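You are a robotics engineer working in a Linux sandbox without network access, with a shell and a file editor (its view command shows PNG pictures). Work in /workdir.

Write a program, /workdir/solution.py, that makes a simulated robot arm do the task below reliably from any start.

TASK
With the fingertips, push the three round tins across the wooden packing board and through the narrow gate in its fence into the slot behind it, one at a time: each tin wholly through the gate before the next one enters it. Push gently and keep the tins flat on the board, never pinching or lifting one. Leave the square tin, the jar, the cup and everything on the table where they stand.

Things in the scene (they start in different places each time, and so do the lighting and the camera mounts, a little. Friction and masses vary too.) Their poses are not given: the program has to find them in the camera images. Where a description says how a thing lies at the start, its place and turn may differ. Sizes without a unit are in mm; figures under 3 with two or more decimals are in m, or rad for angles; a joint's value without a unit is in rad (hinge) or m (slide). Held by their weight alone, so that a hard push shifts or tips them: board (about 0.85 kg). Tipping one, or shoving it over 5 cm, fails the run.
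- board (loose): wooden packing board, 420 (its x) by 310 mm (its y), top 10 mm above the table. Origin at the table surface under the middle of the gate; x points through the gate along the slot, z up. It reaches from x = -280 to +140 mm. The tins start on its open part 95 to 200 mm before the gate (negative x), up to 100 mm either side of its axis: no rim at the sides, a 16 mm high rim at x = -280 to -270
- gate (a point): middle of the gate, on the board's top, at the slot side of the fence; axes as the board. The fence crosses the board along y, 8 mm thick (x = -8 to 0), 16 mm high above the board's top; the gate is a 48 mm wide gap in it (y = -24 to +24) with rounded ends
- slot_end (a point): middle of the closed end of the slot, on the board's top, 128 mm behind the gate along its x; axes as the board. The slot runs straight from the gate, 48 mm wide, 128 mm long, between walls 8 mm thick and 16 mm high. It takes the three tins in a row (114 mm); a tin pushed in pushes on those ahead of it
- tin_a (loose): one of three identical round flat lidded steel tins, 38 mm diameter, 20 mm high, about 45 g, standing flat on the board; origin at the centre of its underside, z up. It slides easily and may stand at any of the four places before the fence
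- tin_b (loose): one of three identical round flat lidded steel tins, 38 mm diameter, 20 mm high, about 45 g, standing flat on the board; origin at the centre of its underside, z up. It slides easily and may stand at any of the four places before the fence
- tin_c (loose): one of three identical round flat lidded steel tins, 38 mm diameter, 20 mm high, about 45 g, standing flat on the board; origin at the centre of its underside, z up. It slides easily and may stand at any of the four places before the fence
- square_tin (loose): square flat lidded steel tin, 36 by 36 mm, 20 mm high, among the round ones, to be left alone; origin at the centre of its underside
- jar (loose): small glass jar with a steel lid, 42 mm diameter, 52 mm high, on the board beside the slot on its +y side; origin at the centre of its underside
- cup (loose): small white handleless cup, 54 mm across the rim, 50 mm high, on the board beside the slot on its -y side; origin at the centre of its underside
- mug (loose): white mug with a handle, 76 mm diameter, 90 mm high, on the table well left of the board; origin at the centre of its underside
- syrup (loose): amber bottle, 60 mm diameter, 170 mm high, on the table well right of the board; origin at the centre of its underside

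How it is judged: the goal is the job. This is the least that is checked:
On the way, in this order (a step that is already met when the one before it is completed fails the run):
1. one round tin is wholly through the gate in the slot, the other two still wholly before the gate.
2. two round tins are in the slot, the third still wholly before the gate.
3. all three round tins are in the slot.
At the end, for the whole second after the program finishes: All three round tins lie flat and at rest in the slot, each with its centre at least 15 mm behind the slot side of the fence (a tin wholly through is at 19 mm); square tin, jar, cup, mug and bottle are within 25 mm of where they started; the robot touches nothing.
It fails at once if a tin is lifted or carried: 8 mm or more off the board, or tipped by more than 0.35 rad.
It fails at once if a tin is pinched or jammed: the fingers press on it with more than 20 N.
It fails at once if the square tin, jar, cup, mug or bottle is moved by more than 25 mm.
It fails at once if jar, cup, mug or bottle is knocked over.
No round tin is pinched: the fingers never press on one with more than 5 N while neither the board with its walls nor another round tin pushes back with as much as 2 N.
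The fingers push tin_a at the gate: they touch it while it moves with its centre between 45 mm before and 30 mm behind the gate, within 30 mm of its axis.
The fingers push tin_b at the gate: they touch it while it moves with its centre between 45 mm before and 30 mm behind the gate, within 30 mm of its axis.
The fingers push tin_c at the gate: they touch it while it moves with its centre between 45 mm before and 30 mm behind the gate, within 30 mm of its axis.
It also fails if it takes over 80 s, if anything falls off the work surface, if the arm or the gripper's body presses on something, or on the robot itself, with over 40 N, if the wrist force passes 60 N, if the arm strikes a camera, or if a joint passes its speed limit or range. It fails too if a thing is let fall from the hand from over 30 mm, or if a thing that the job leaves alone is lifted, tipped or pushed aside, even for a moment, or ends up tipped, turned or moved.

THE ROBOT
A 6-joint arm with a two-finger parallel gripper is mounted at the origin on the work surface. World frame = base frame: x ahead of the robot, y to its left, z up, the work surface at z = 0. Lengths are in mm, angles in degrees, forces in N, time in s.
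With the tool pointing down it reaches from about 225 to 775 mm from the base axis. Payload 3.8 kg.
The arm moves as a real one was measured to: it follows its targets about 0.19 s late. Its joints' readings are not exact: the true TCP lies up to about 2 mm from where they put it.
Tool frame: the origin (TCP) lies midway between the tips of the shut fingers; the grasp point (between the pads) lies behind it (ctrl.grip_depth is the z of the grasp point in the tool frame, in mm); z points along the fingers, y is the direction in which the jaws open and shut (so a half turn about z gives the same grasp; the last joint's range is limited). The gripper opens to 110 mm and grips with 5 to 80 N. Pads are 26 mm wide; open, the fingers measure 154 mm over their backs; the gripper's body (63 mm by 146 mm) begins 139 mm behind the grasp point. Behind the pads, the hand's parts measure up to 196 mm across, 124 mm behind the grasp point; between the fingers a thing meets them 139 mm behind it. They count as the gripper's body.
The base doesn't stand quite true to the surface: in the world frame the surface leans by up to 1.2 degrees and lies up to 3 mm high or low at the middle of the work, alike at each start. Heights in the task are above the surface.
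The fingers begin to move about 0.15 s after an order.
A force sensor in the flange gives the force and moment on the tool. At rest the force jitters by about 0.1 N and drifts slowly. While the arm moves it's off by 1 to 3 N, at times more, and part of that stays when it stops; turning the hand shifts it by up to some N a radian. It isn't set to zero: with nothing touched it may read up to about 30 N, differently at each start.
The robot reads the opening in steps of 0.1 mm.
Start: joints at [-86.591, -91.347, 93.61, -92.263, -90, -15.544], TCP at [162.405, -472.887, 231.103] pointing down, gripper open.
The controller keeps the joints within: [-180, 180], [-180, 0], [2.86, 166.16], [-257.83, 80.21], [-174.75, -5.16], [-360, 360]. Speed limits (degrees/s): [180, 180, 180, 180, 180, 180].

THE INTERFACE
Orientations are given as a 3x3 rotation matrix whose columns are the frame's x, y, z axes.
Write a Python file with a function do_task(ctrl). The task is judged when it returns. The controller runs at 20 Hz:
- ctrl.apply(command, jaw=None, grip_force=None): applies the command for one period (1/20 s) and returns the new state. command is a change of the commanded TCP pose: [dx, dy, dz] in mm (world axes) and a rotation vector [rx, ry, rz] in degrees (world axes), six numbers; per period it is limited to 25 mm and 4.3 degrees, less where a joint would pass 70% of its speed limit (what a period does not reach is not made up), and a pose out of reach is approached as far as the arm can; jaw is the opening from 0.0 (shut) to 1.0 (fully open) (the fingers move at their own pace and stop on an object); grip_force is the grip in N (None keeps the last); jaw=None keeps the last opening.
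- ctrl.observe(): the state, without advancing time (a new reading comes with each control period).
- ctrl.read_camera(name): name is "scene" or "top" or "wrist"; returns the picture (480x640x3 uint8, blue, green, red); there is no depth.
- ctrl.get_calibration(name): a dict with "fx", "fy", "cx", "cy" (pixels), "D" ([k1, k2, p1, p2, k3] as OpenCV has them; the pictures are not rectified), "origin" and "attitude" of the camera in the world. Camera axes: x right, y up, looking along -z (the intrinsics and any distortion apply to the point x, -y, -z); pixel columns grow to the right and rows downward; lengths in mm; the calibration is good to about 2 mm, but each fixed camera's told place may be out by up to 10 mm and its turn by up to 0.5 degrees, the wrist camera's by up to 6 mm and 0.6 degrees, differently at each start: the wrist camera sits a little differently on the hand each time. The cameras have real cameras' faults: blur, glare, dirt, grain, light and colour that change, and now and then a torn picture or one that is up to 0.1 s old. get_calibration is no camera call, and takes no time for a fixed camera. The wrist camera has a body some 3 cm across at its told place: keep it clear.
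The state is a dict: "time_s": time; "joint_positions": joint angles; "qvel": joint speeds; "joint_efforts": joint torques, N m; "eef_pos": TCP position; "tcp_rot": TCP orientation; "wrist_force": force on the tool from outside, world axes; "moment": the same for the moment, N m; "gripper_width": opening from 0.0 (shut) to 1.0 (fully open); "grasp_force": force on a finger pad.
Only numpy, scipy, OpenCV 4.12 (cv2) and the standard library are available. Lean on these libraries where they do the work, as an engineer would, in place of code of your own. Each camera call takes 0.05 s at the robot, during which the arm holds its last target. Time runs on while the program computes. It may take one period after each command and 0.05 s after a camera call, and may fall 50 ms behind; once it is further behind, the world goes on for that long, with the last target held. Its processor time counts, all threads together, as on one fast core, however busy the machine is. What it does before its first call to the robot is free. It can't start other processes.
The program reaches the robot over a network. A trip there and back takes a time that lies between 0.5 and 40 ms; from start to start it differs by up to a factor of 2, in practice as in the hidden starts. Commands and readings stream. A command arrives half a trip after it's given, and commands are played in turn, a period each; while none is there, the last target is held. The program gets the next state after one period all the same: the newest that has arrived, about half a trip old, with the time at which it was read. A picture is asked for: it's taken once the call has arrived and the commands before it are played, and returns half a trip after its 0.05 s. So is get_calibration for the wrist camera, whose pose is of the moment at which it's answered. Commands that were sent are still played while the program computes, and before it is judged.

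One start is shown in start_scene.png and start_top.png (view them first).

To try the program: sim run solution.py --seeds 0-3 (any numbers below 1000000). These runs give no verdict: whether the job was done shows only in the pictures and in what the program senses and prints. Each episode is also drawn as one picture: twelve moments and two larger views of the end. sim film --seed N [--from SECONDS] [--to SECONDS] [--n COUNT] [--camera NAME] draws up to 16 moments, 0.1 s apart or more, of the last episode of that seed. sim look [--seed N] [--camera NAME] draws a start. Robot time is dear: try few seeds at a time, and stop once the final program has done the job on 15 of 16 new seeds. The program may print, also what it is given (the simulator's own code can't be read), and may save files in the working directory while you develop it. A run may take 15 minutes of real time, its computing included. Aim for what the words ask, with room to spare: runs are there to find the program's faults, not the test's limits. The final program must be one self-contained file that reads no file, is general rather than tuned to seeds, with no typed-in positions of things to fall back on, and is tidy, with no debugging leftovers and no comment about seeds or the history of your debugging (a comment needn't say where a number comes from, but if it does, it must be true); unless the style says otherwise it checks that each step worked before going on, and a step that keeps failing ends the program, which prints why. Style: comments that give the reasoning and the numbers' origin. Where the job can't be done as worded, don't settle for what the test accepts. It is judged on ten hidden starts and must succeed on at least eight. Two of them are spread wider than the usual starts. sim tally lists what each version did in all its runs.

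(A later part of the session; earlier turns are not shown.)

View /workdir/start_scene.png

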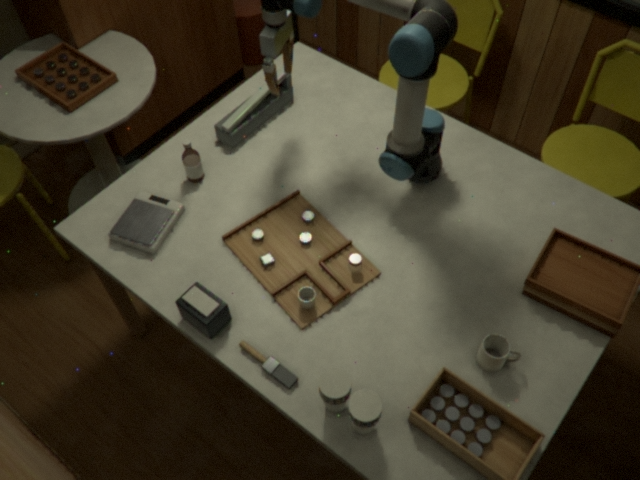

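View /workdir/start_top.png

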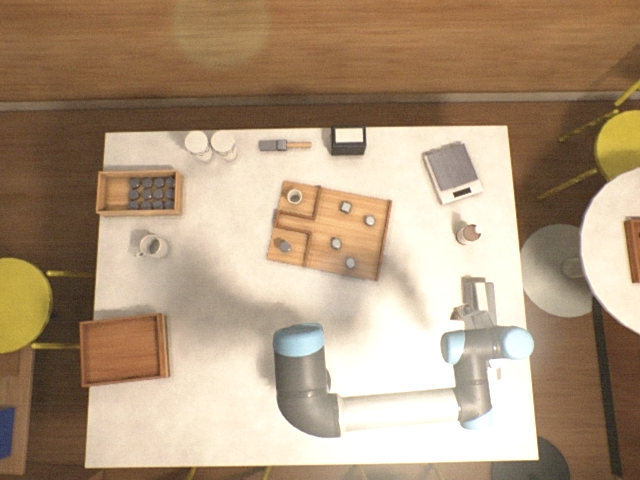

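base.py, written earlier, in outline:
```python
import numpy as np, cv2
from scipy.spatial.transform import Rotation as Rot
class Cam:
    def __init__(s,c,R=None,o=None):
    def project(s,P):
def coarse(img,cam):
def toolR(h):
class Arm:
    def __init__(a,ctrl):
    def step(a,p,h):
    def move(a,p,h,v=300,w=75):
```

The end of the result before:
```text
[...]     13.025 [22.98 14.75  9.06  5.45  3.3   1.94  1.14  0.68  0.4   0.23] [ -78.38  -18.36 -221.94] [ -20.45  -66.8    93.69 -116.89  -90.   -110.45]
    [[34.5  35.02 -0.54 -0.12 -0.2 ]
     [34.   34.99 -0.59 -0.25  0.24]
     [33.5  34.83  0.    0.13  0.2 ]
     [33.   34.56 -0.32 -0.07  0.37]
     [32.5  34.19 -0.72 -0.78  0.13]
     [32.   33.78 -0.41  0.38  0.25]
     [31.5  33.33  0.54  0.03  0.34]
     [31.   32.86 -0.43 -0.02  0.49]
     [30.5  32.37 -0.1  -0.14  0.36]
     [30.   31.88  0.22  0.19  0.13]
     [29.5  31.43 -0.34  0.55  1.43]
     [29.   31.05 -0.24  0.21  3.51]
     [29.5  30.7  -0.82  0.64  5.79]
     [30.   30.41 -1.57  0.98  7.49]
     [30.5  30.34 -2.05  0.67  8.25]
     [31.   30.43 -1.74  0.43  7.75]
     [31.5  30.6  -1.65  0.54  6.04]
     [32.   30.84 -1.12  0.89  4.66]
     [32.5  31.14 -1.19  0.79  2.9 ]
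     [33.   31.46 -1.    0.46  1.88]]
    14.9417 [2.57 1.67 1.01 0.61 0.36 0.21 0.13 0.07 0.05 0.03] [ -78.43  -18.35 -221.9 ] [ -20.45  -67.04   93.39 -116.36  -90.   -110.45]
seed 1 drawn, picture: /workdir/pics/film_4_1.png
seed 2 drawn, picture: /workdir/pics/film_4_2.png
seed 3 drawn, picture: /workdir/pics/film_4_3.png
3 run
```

```bash
cd /workdir; ls d; python3 -c "
import cv2,numpy as np,pickle,glob
rows=[]
for f in sorted(glob.glob('d/p1*')):
    D=pickle.load(open(f,'rb')); rows.append([v[0] for v in D['views']])
cv2.imwrite('m.png',np.vstack([np.hstack(r[:3]) for r in rows]))
cv2.imwrite('m2.png',np.vstack([np.hstack([r[3],r[4],r[6]]) for r in rows]))"
```

View /workdir/m.png

View /workdir/m2.png

```text
p1_510_140.pkl
p1_545_-30.pkl
p1_625_-115.pkl
shut.png
shut_s.png
```

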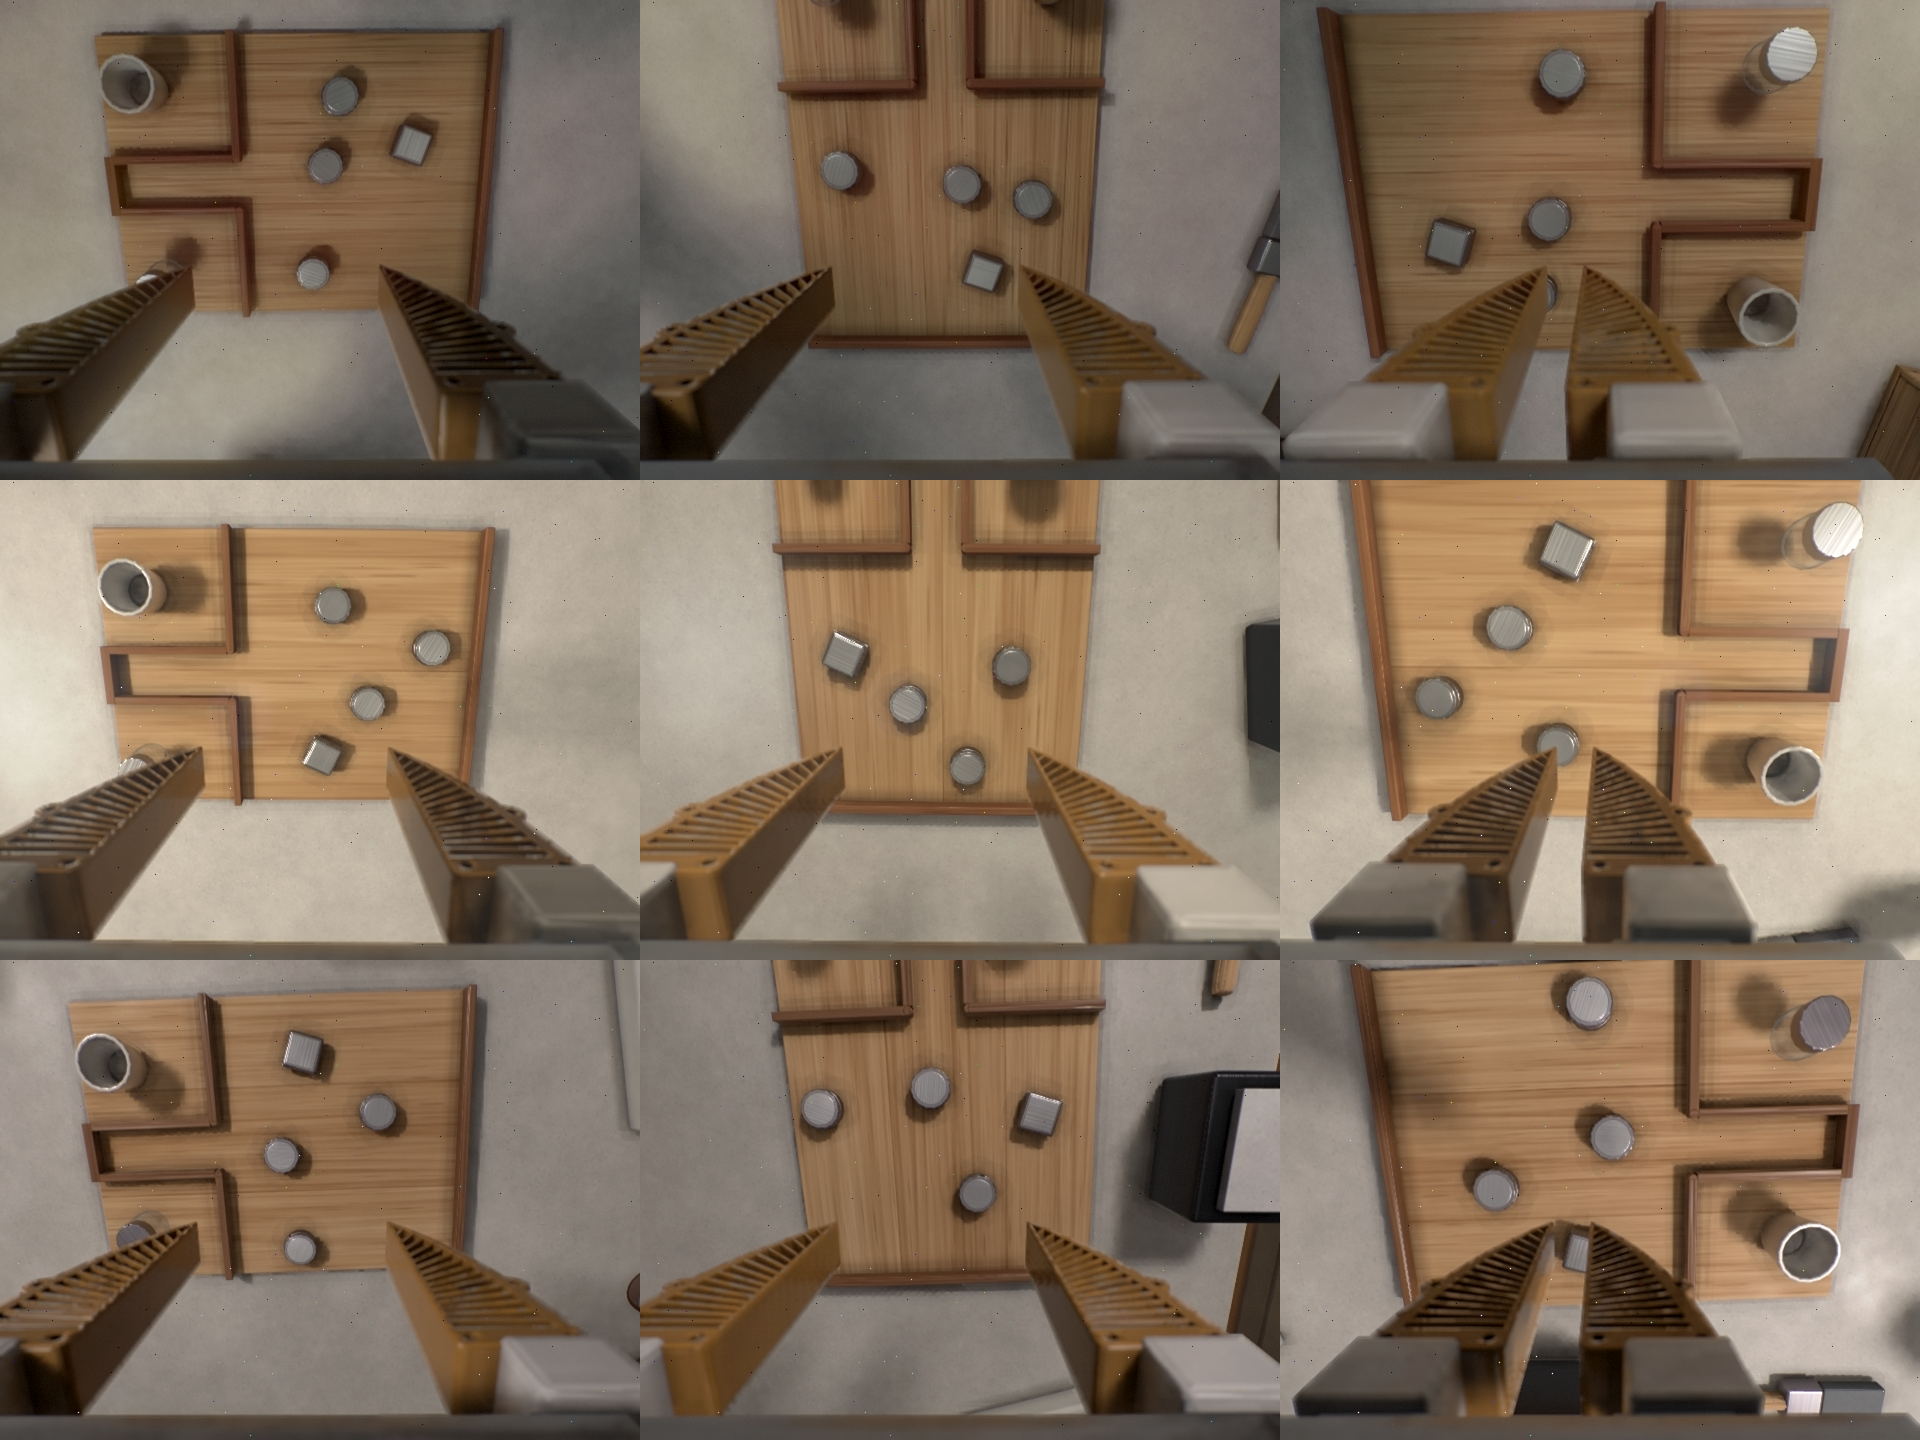

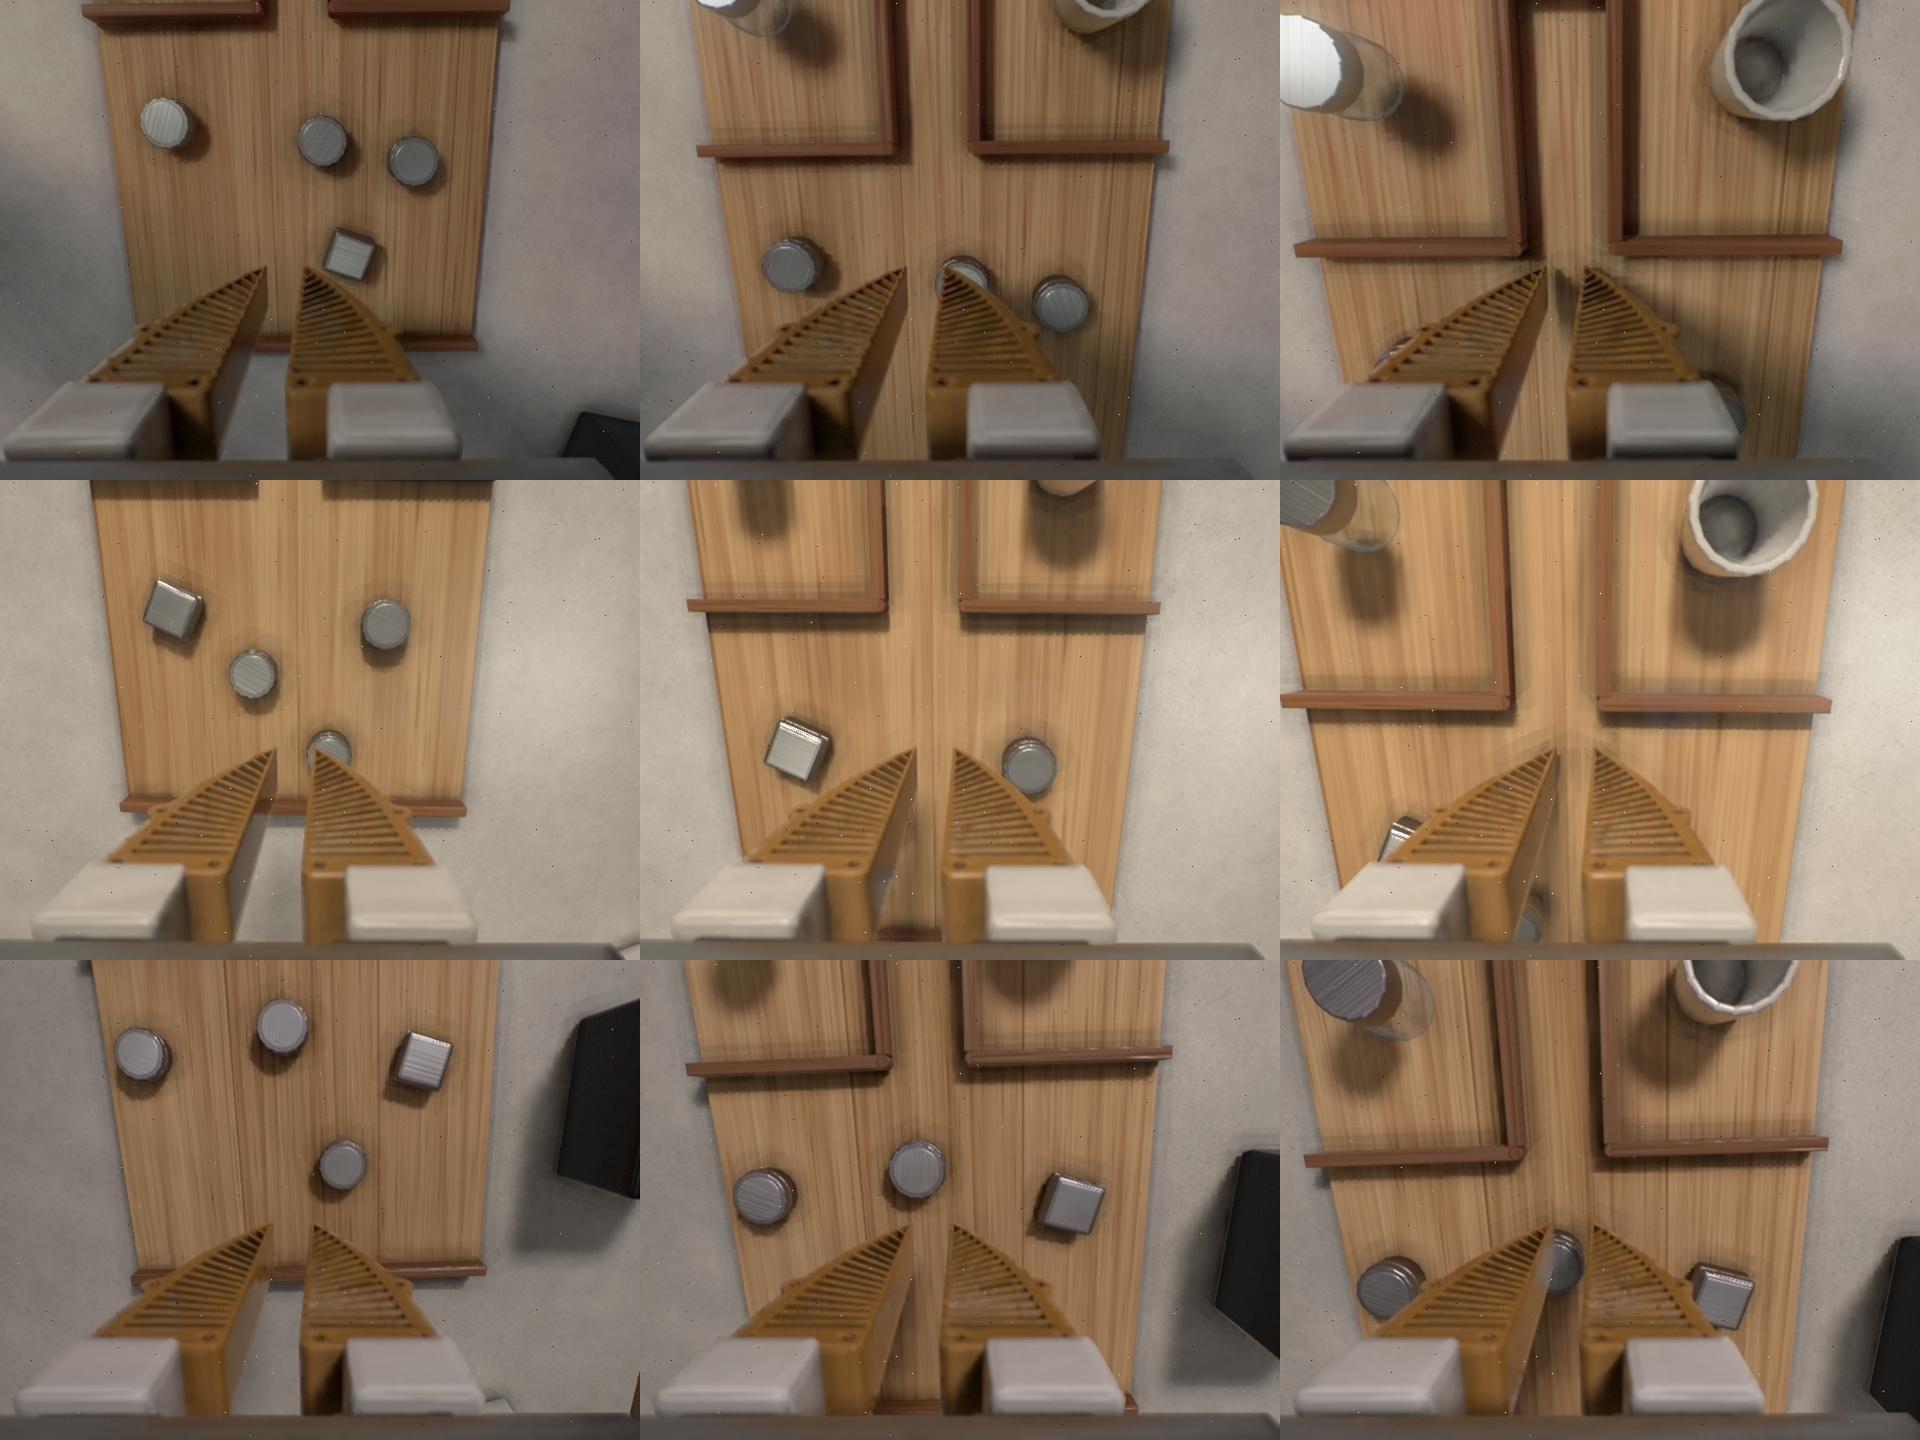

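```bash
cd /workdir; cat > t1.py <<'E'
import cv2,numpy as np,pickle,glob
rows=[]
for f in sorted(glob.glob('d/p1*')):
    D=pickle.load(open(f,'rb')); im=D['views'][2][0]
    L=np.log(cv2.GaussianBlur(cv2.medianBlur(im,3).astype(np.float32),(0,0),0.7)+4)
    rg=L[...,2]-L[...,1]; rb=L[...,2]-L[...,0]; gb=L[...,1]-L[...,0]
    n=lambda a,l,h:np.clip((a-l)/(h-l)*255,0,255).astype(np.uint8)
    rows.append(np.hstack([n(rg,0,.8),n(rb,0,1.2),n(rg-0.6*gb,-.2,.5)]))
cv2.imwrite('m.png',np.vstack(rows))
rows=[]
for f in sorted(glob.glob('d/p1*')):
    D=pickle.load(open(f,'rb')); im=D['views'][4][0]
    rows.append(cv2.resize(im[70:330,80:480],None,fx=2.4,fy=2.4,interpolation=cv2.INTER_CUBIC))
cv2.imwrite('m2.png',np.vstack([np.hstack(rows[:2]),np.hstack([rows[2],cv2.resize(D['views'][1][0][30:290,120:520],None,fx=2.4,fy=2.4,interpolation=cv2.INTER_CUBIC)])]))
E
python3 t1.py
```

View /workdir/m.png

View /workdir/m2.png

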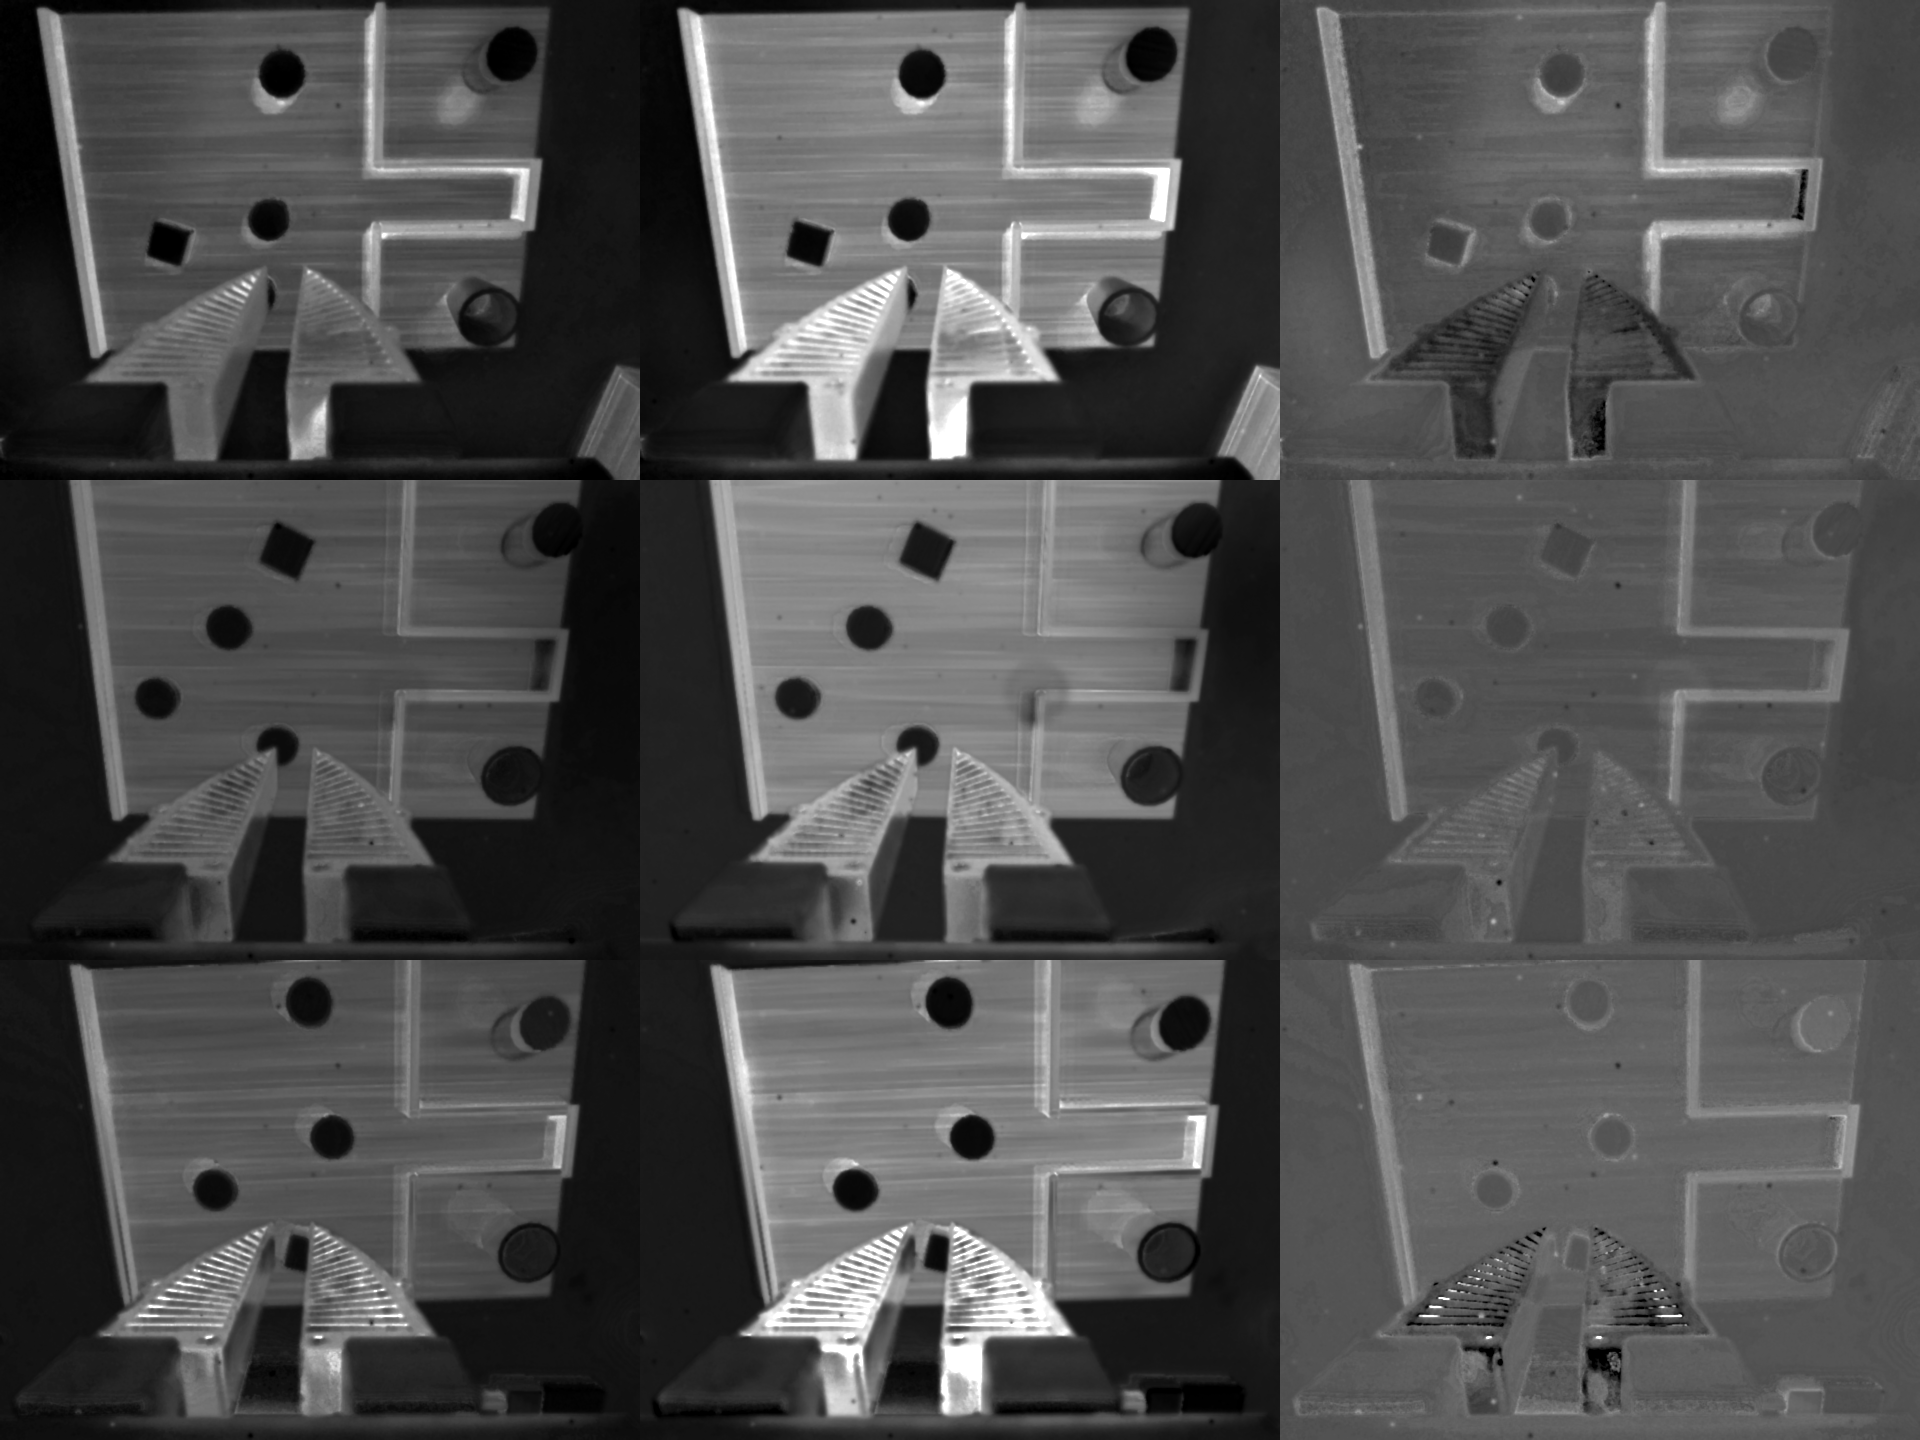

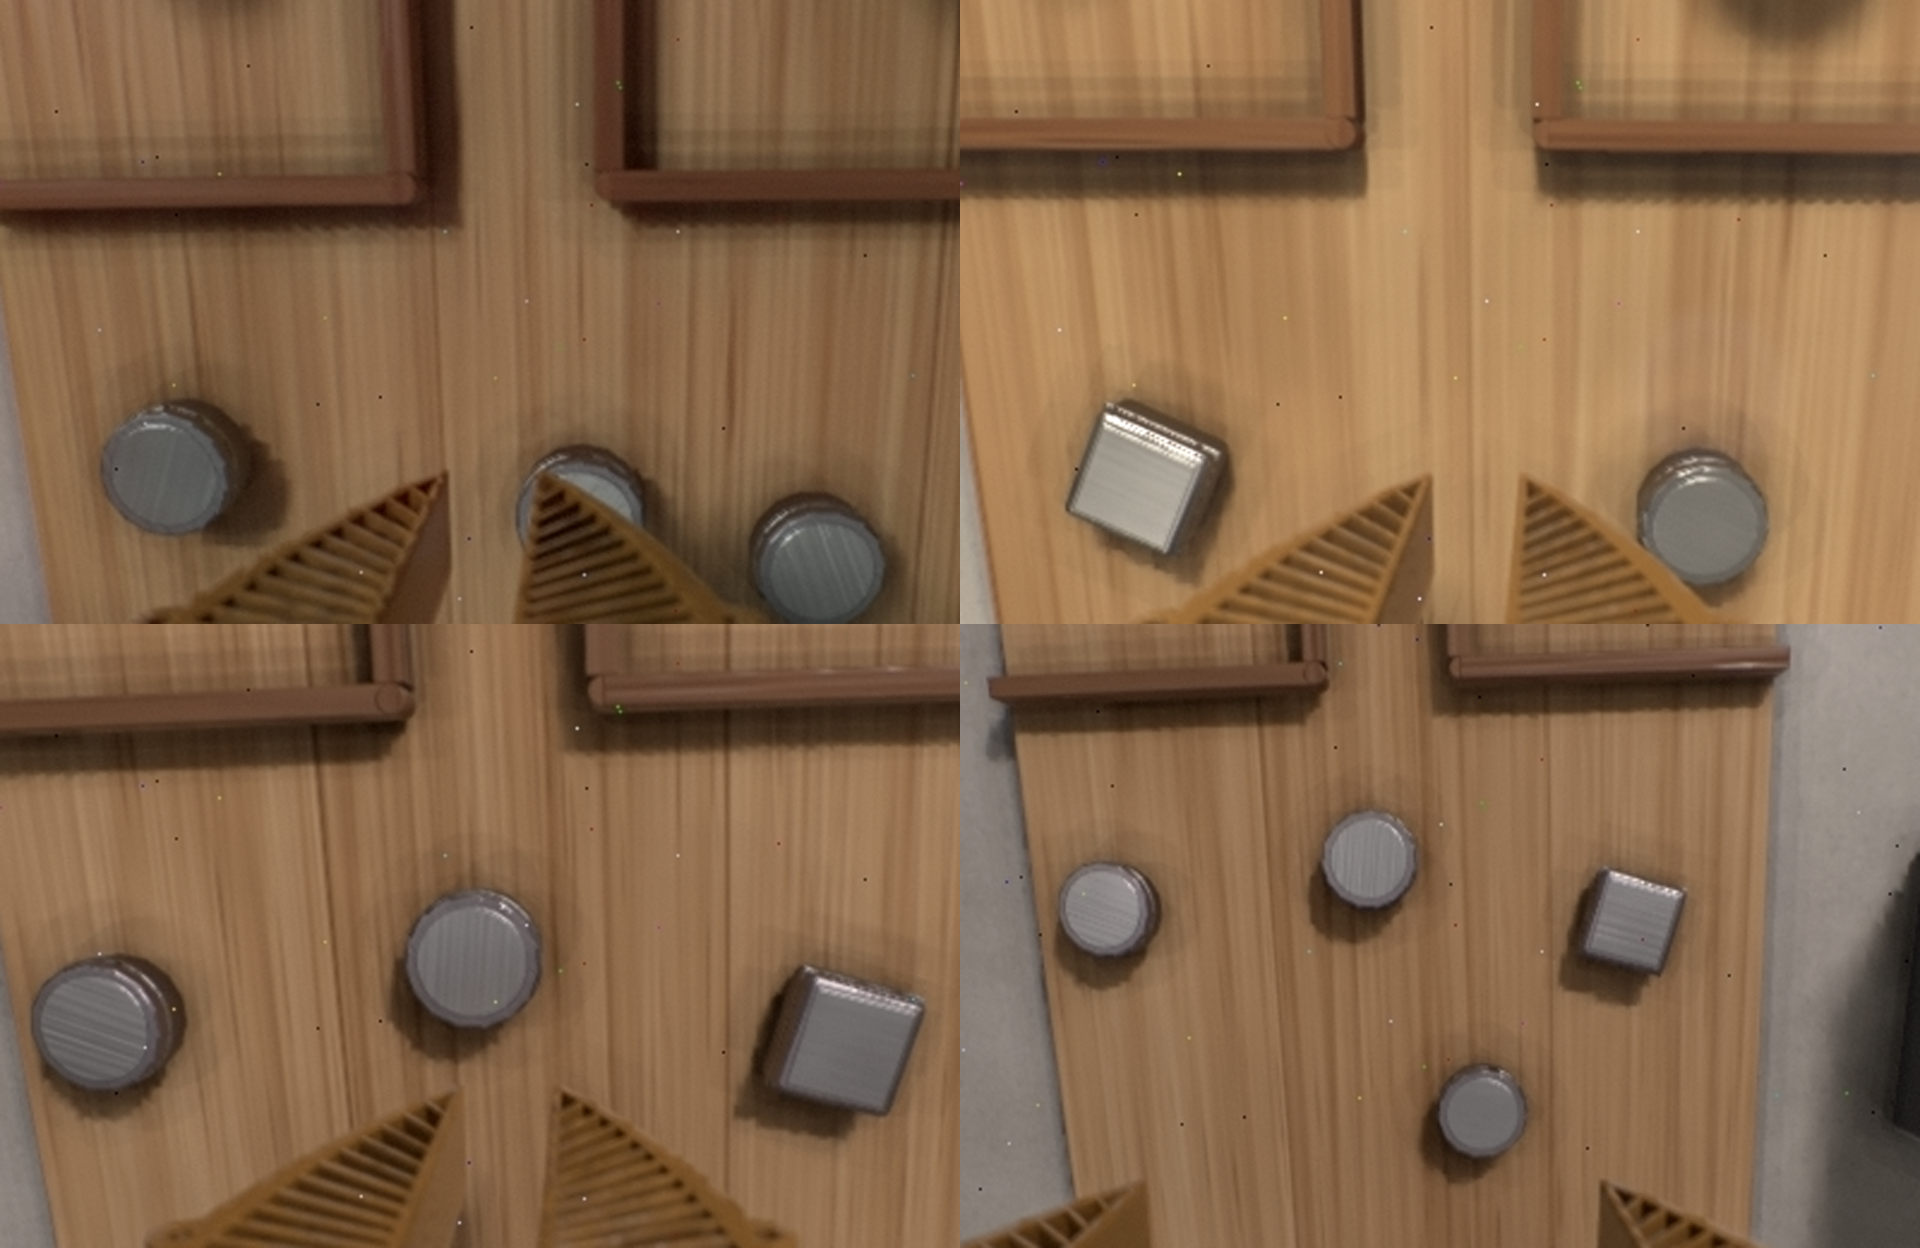

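```bash
cd /workdir; for s in $(seq 10 39); do sim look --seed $s --camera top; done > looks.txt; cat > t2.py <<'E'
from base import *
c={'fx': 434.11, 'fy': 433.57, 'cx': 315.58, 'cy': 241.48, 'D': [-0.055,  0.062, -0.   ,  0.002, -0.021], 'origin': [ 197.506,  -42.495, 1618.524], 'attitude': [[-0.02 ,  0.98 , -0.2  ],[-1.   , -0.023, -0.015],[-0.02 ,  0.199,  0.98 ]]}
T=[]
for s,l in enumerate(open('looks.txt'),10):
    im=cv2.imread(l.split()[-1]); sc,x,y,a=coarse(im,Cam(c))
    U,V=np.meshgrid(np.arange(-240,240,1.5),np.arange(190,-190,-1.5))
    uv=Cam(c).project(np.stack([x+U*np.cos(a)-V*np.sin(a),y+U*np.sin(a)+V*np.cos(a),U*0+10],-1)).astype(np.float32)
    t=cv2.remap(im,uv[...,0],uv[...,1],cv2.INTER_CUBIC); cv2.putText(t,f'{s}: {x:.0f} {y:.0f} {np.degrees(a):.0f} {sc:.2f}',(2,14),0,0.5,(255,0,0),2);T.append(t)
cv2.imwrite('m.png',np.vstack([np.hstack(T[i:i+6]) for i in range(0,30,6)]))
E
python3 t2.py
```

View /workdir/m.png

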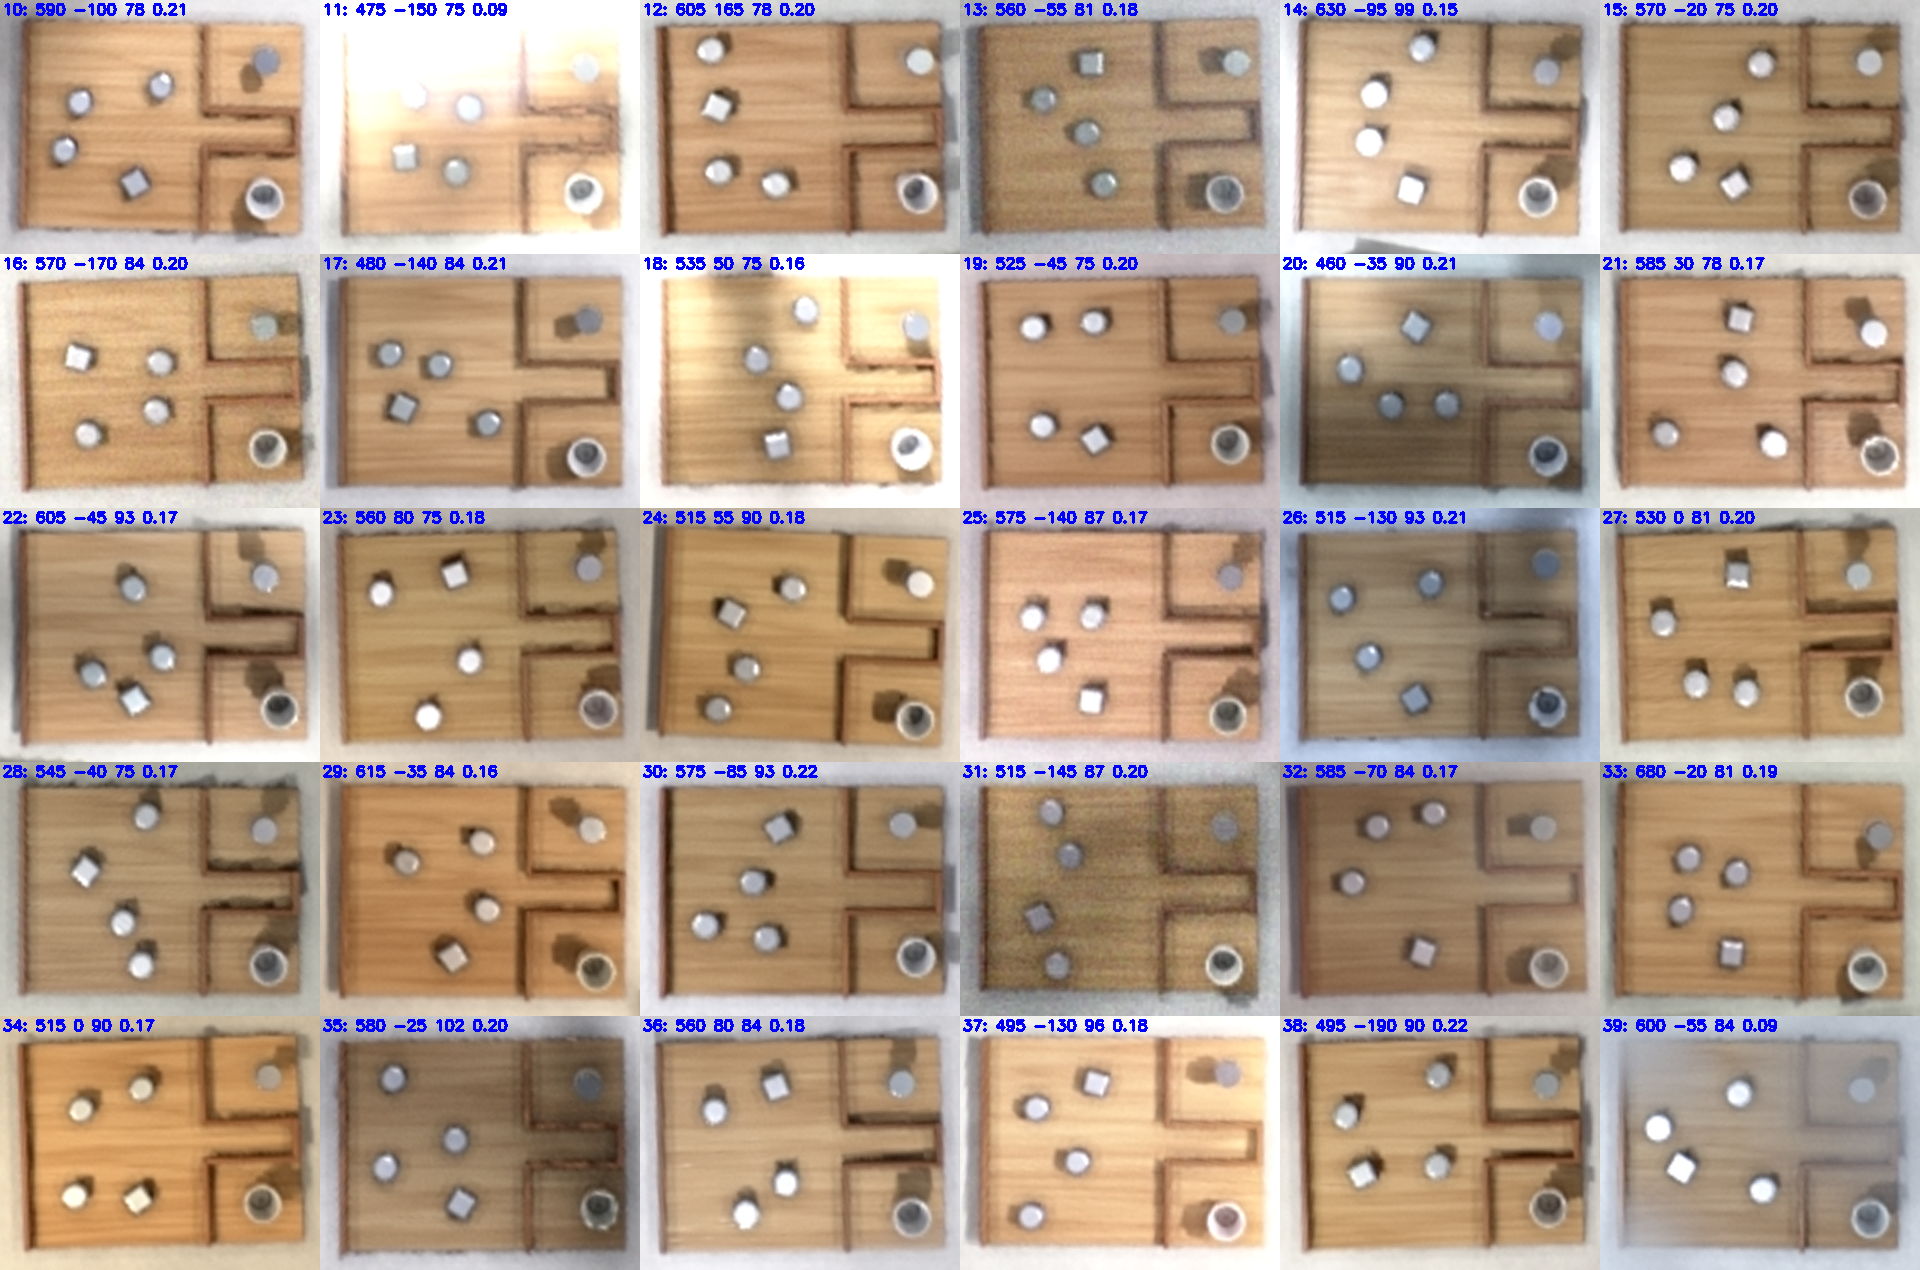

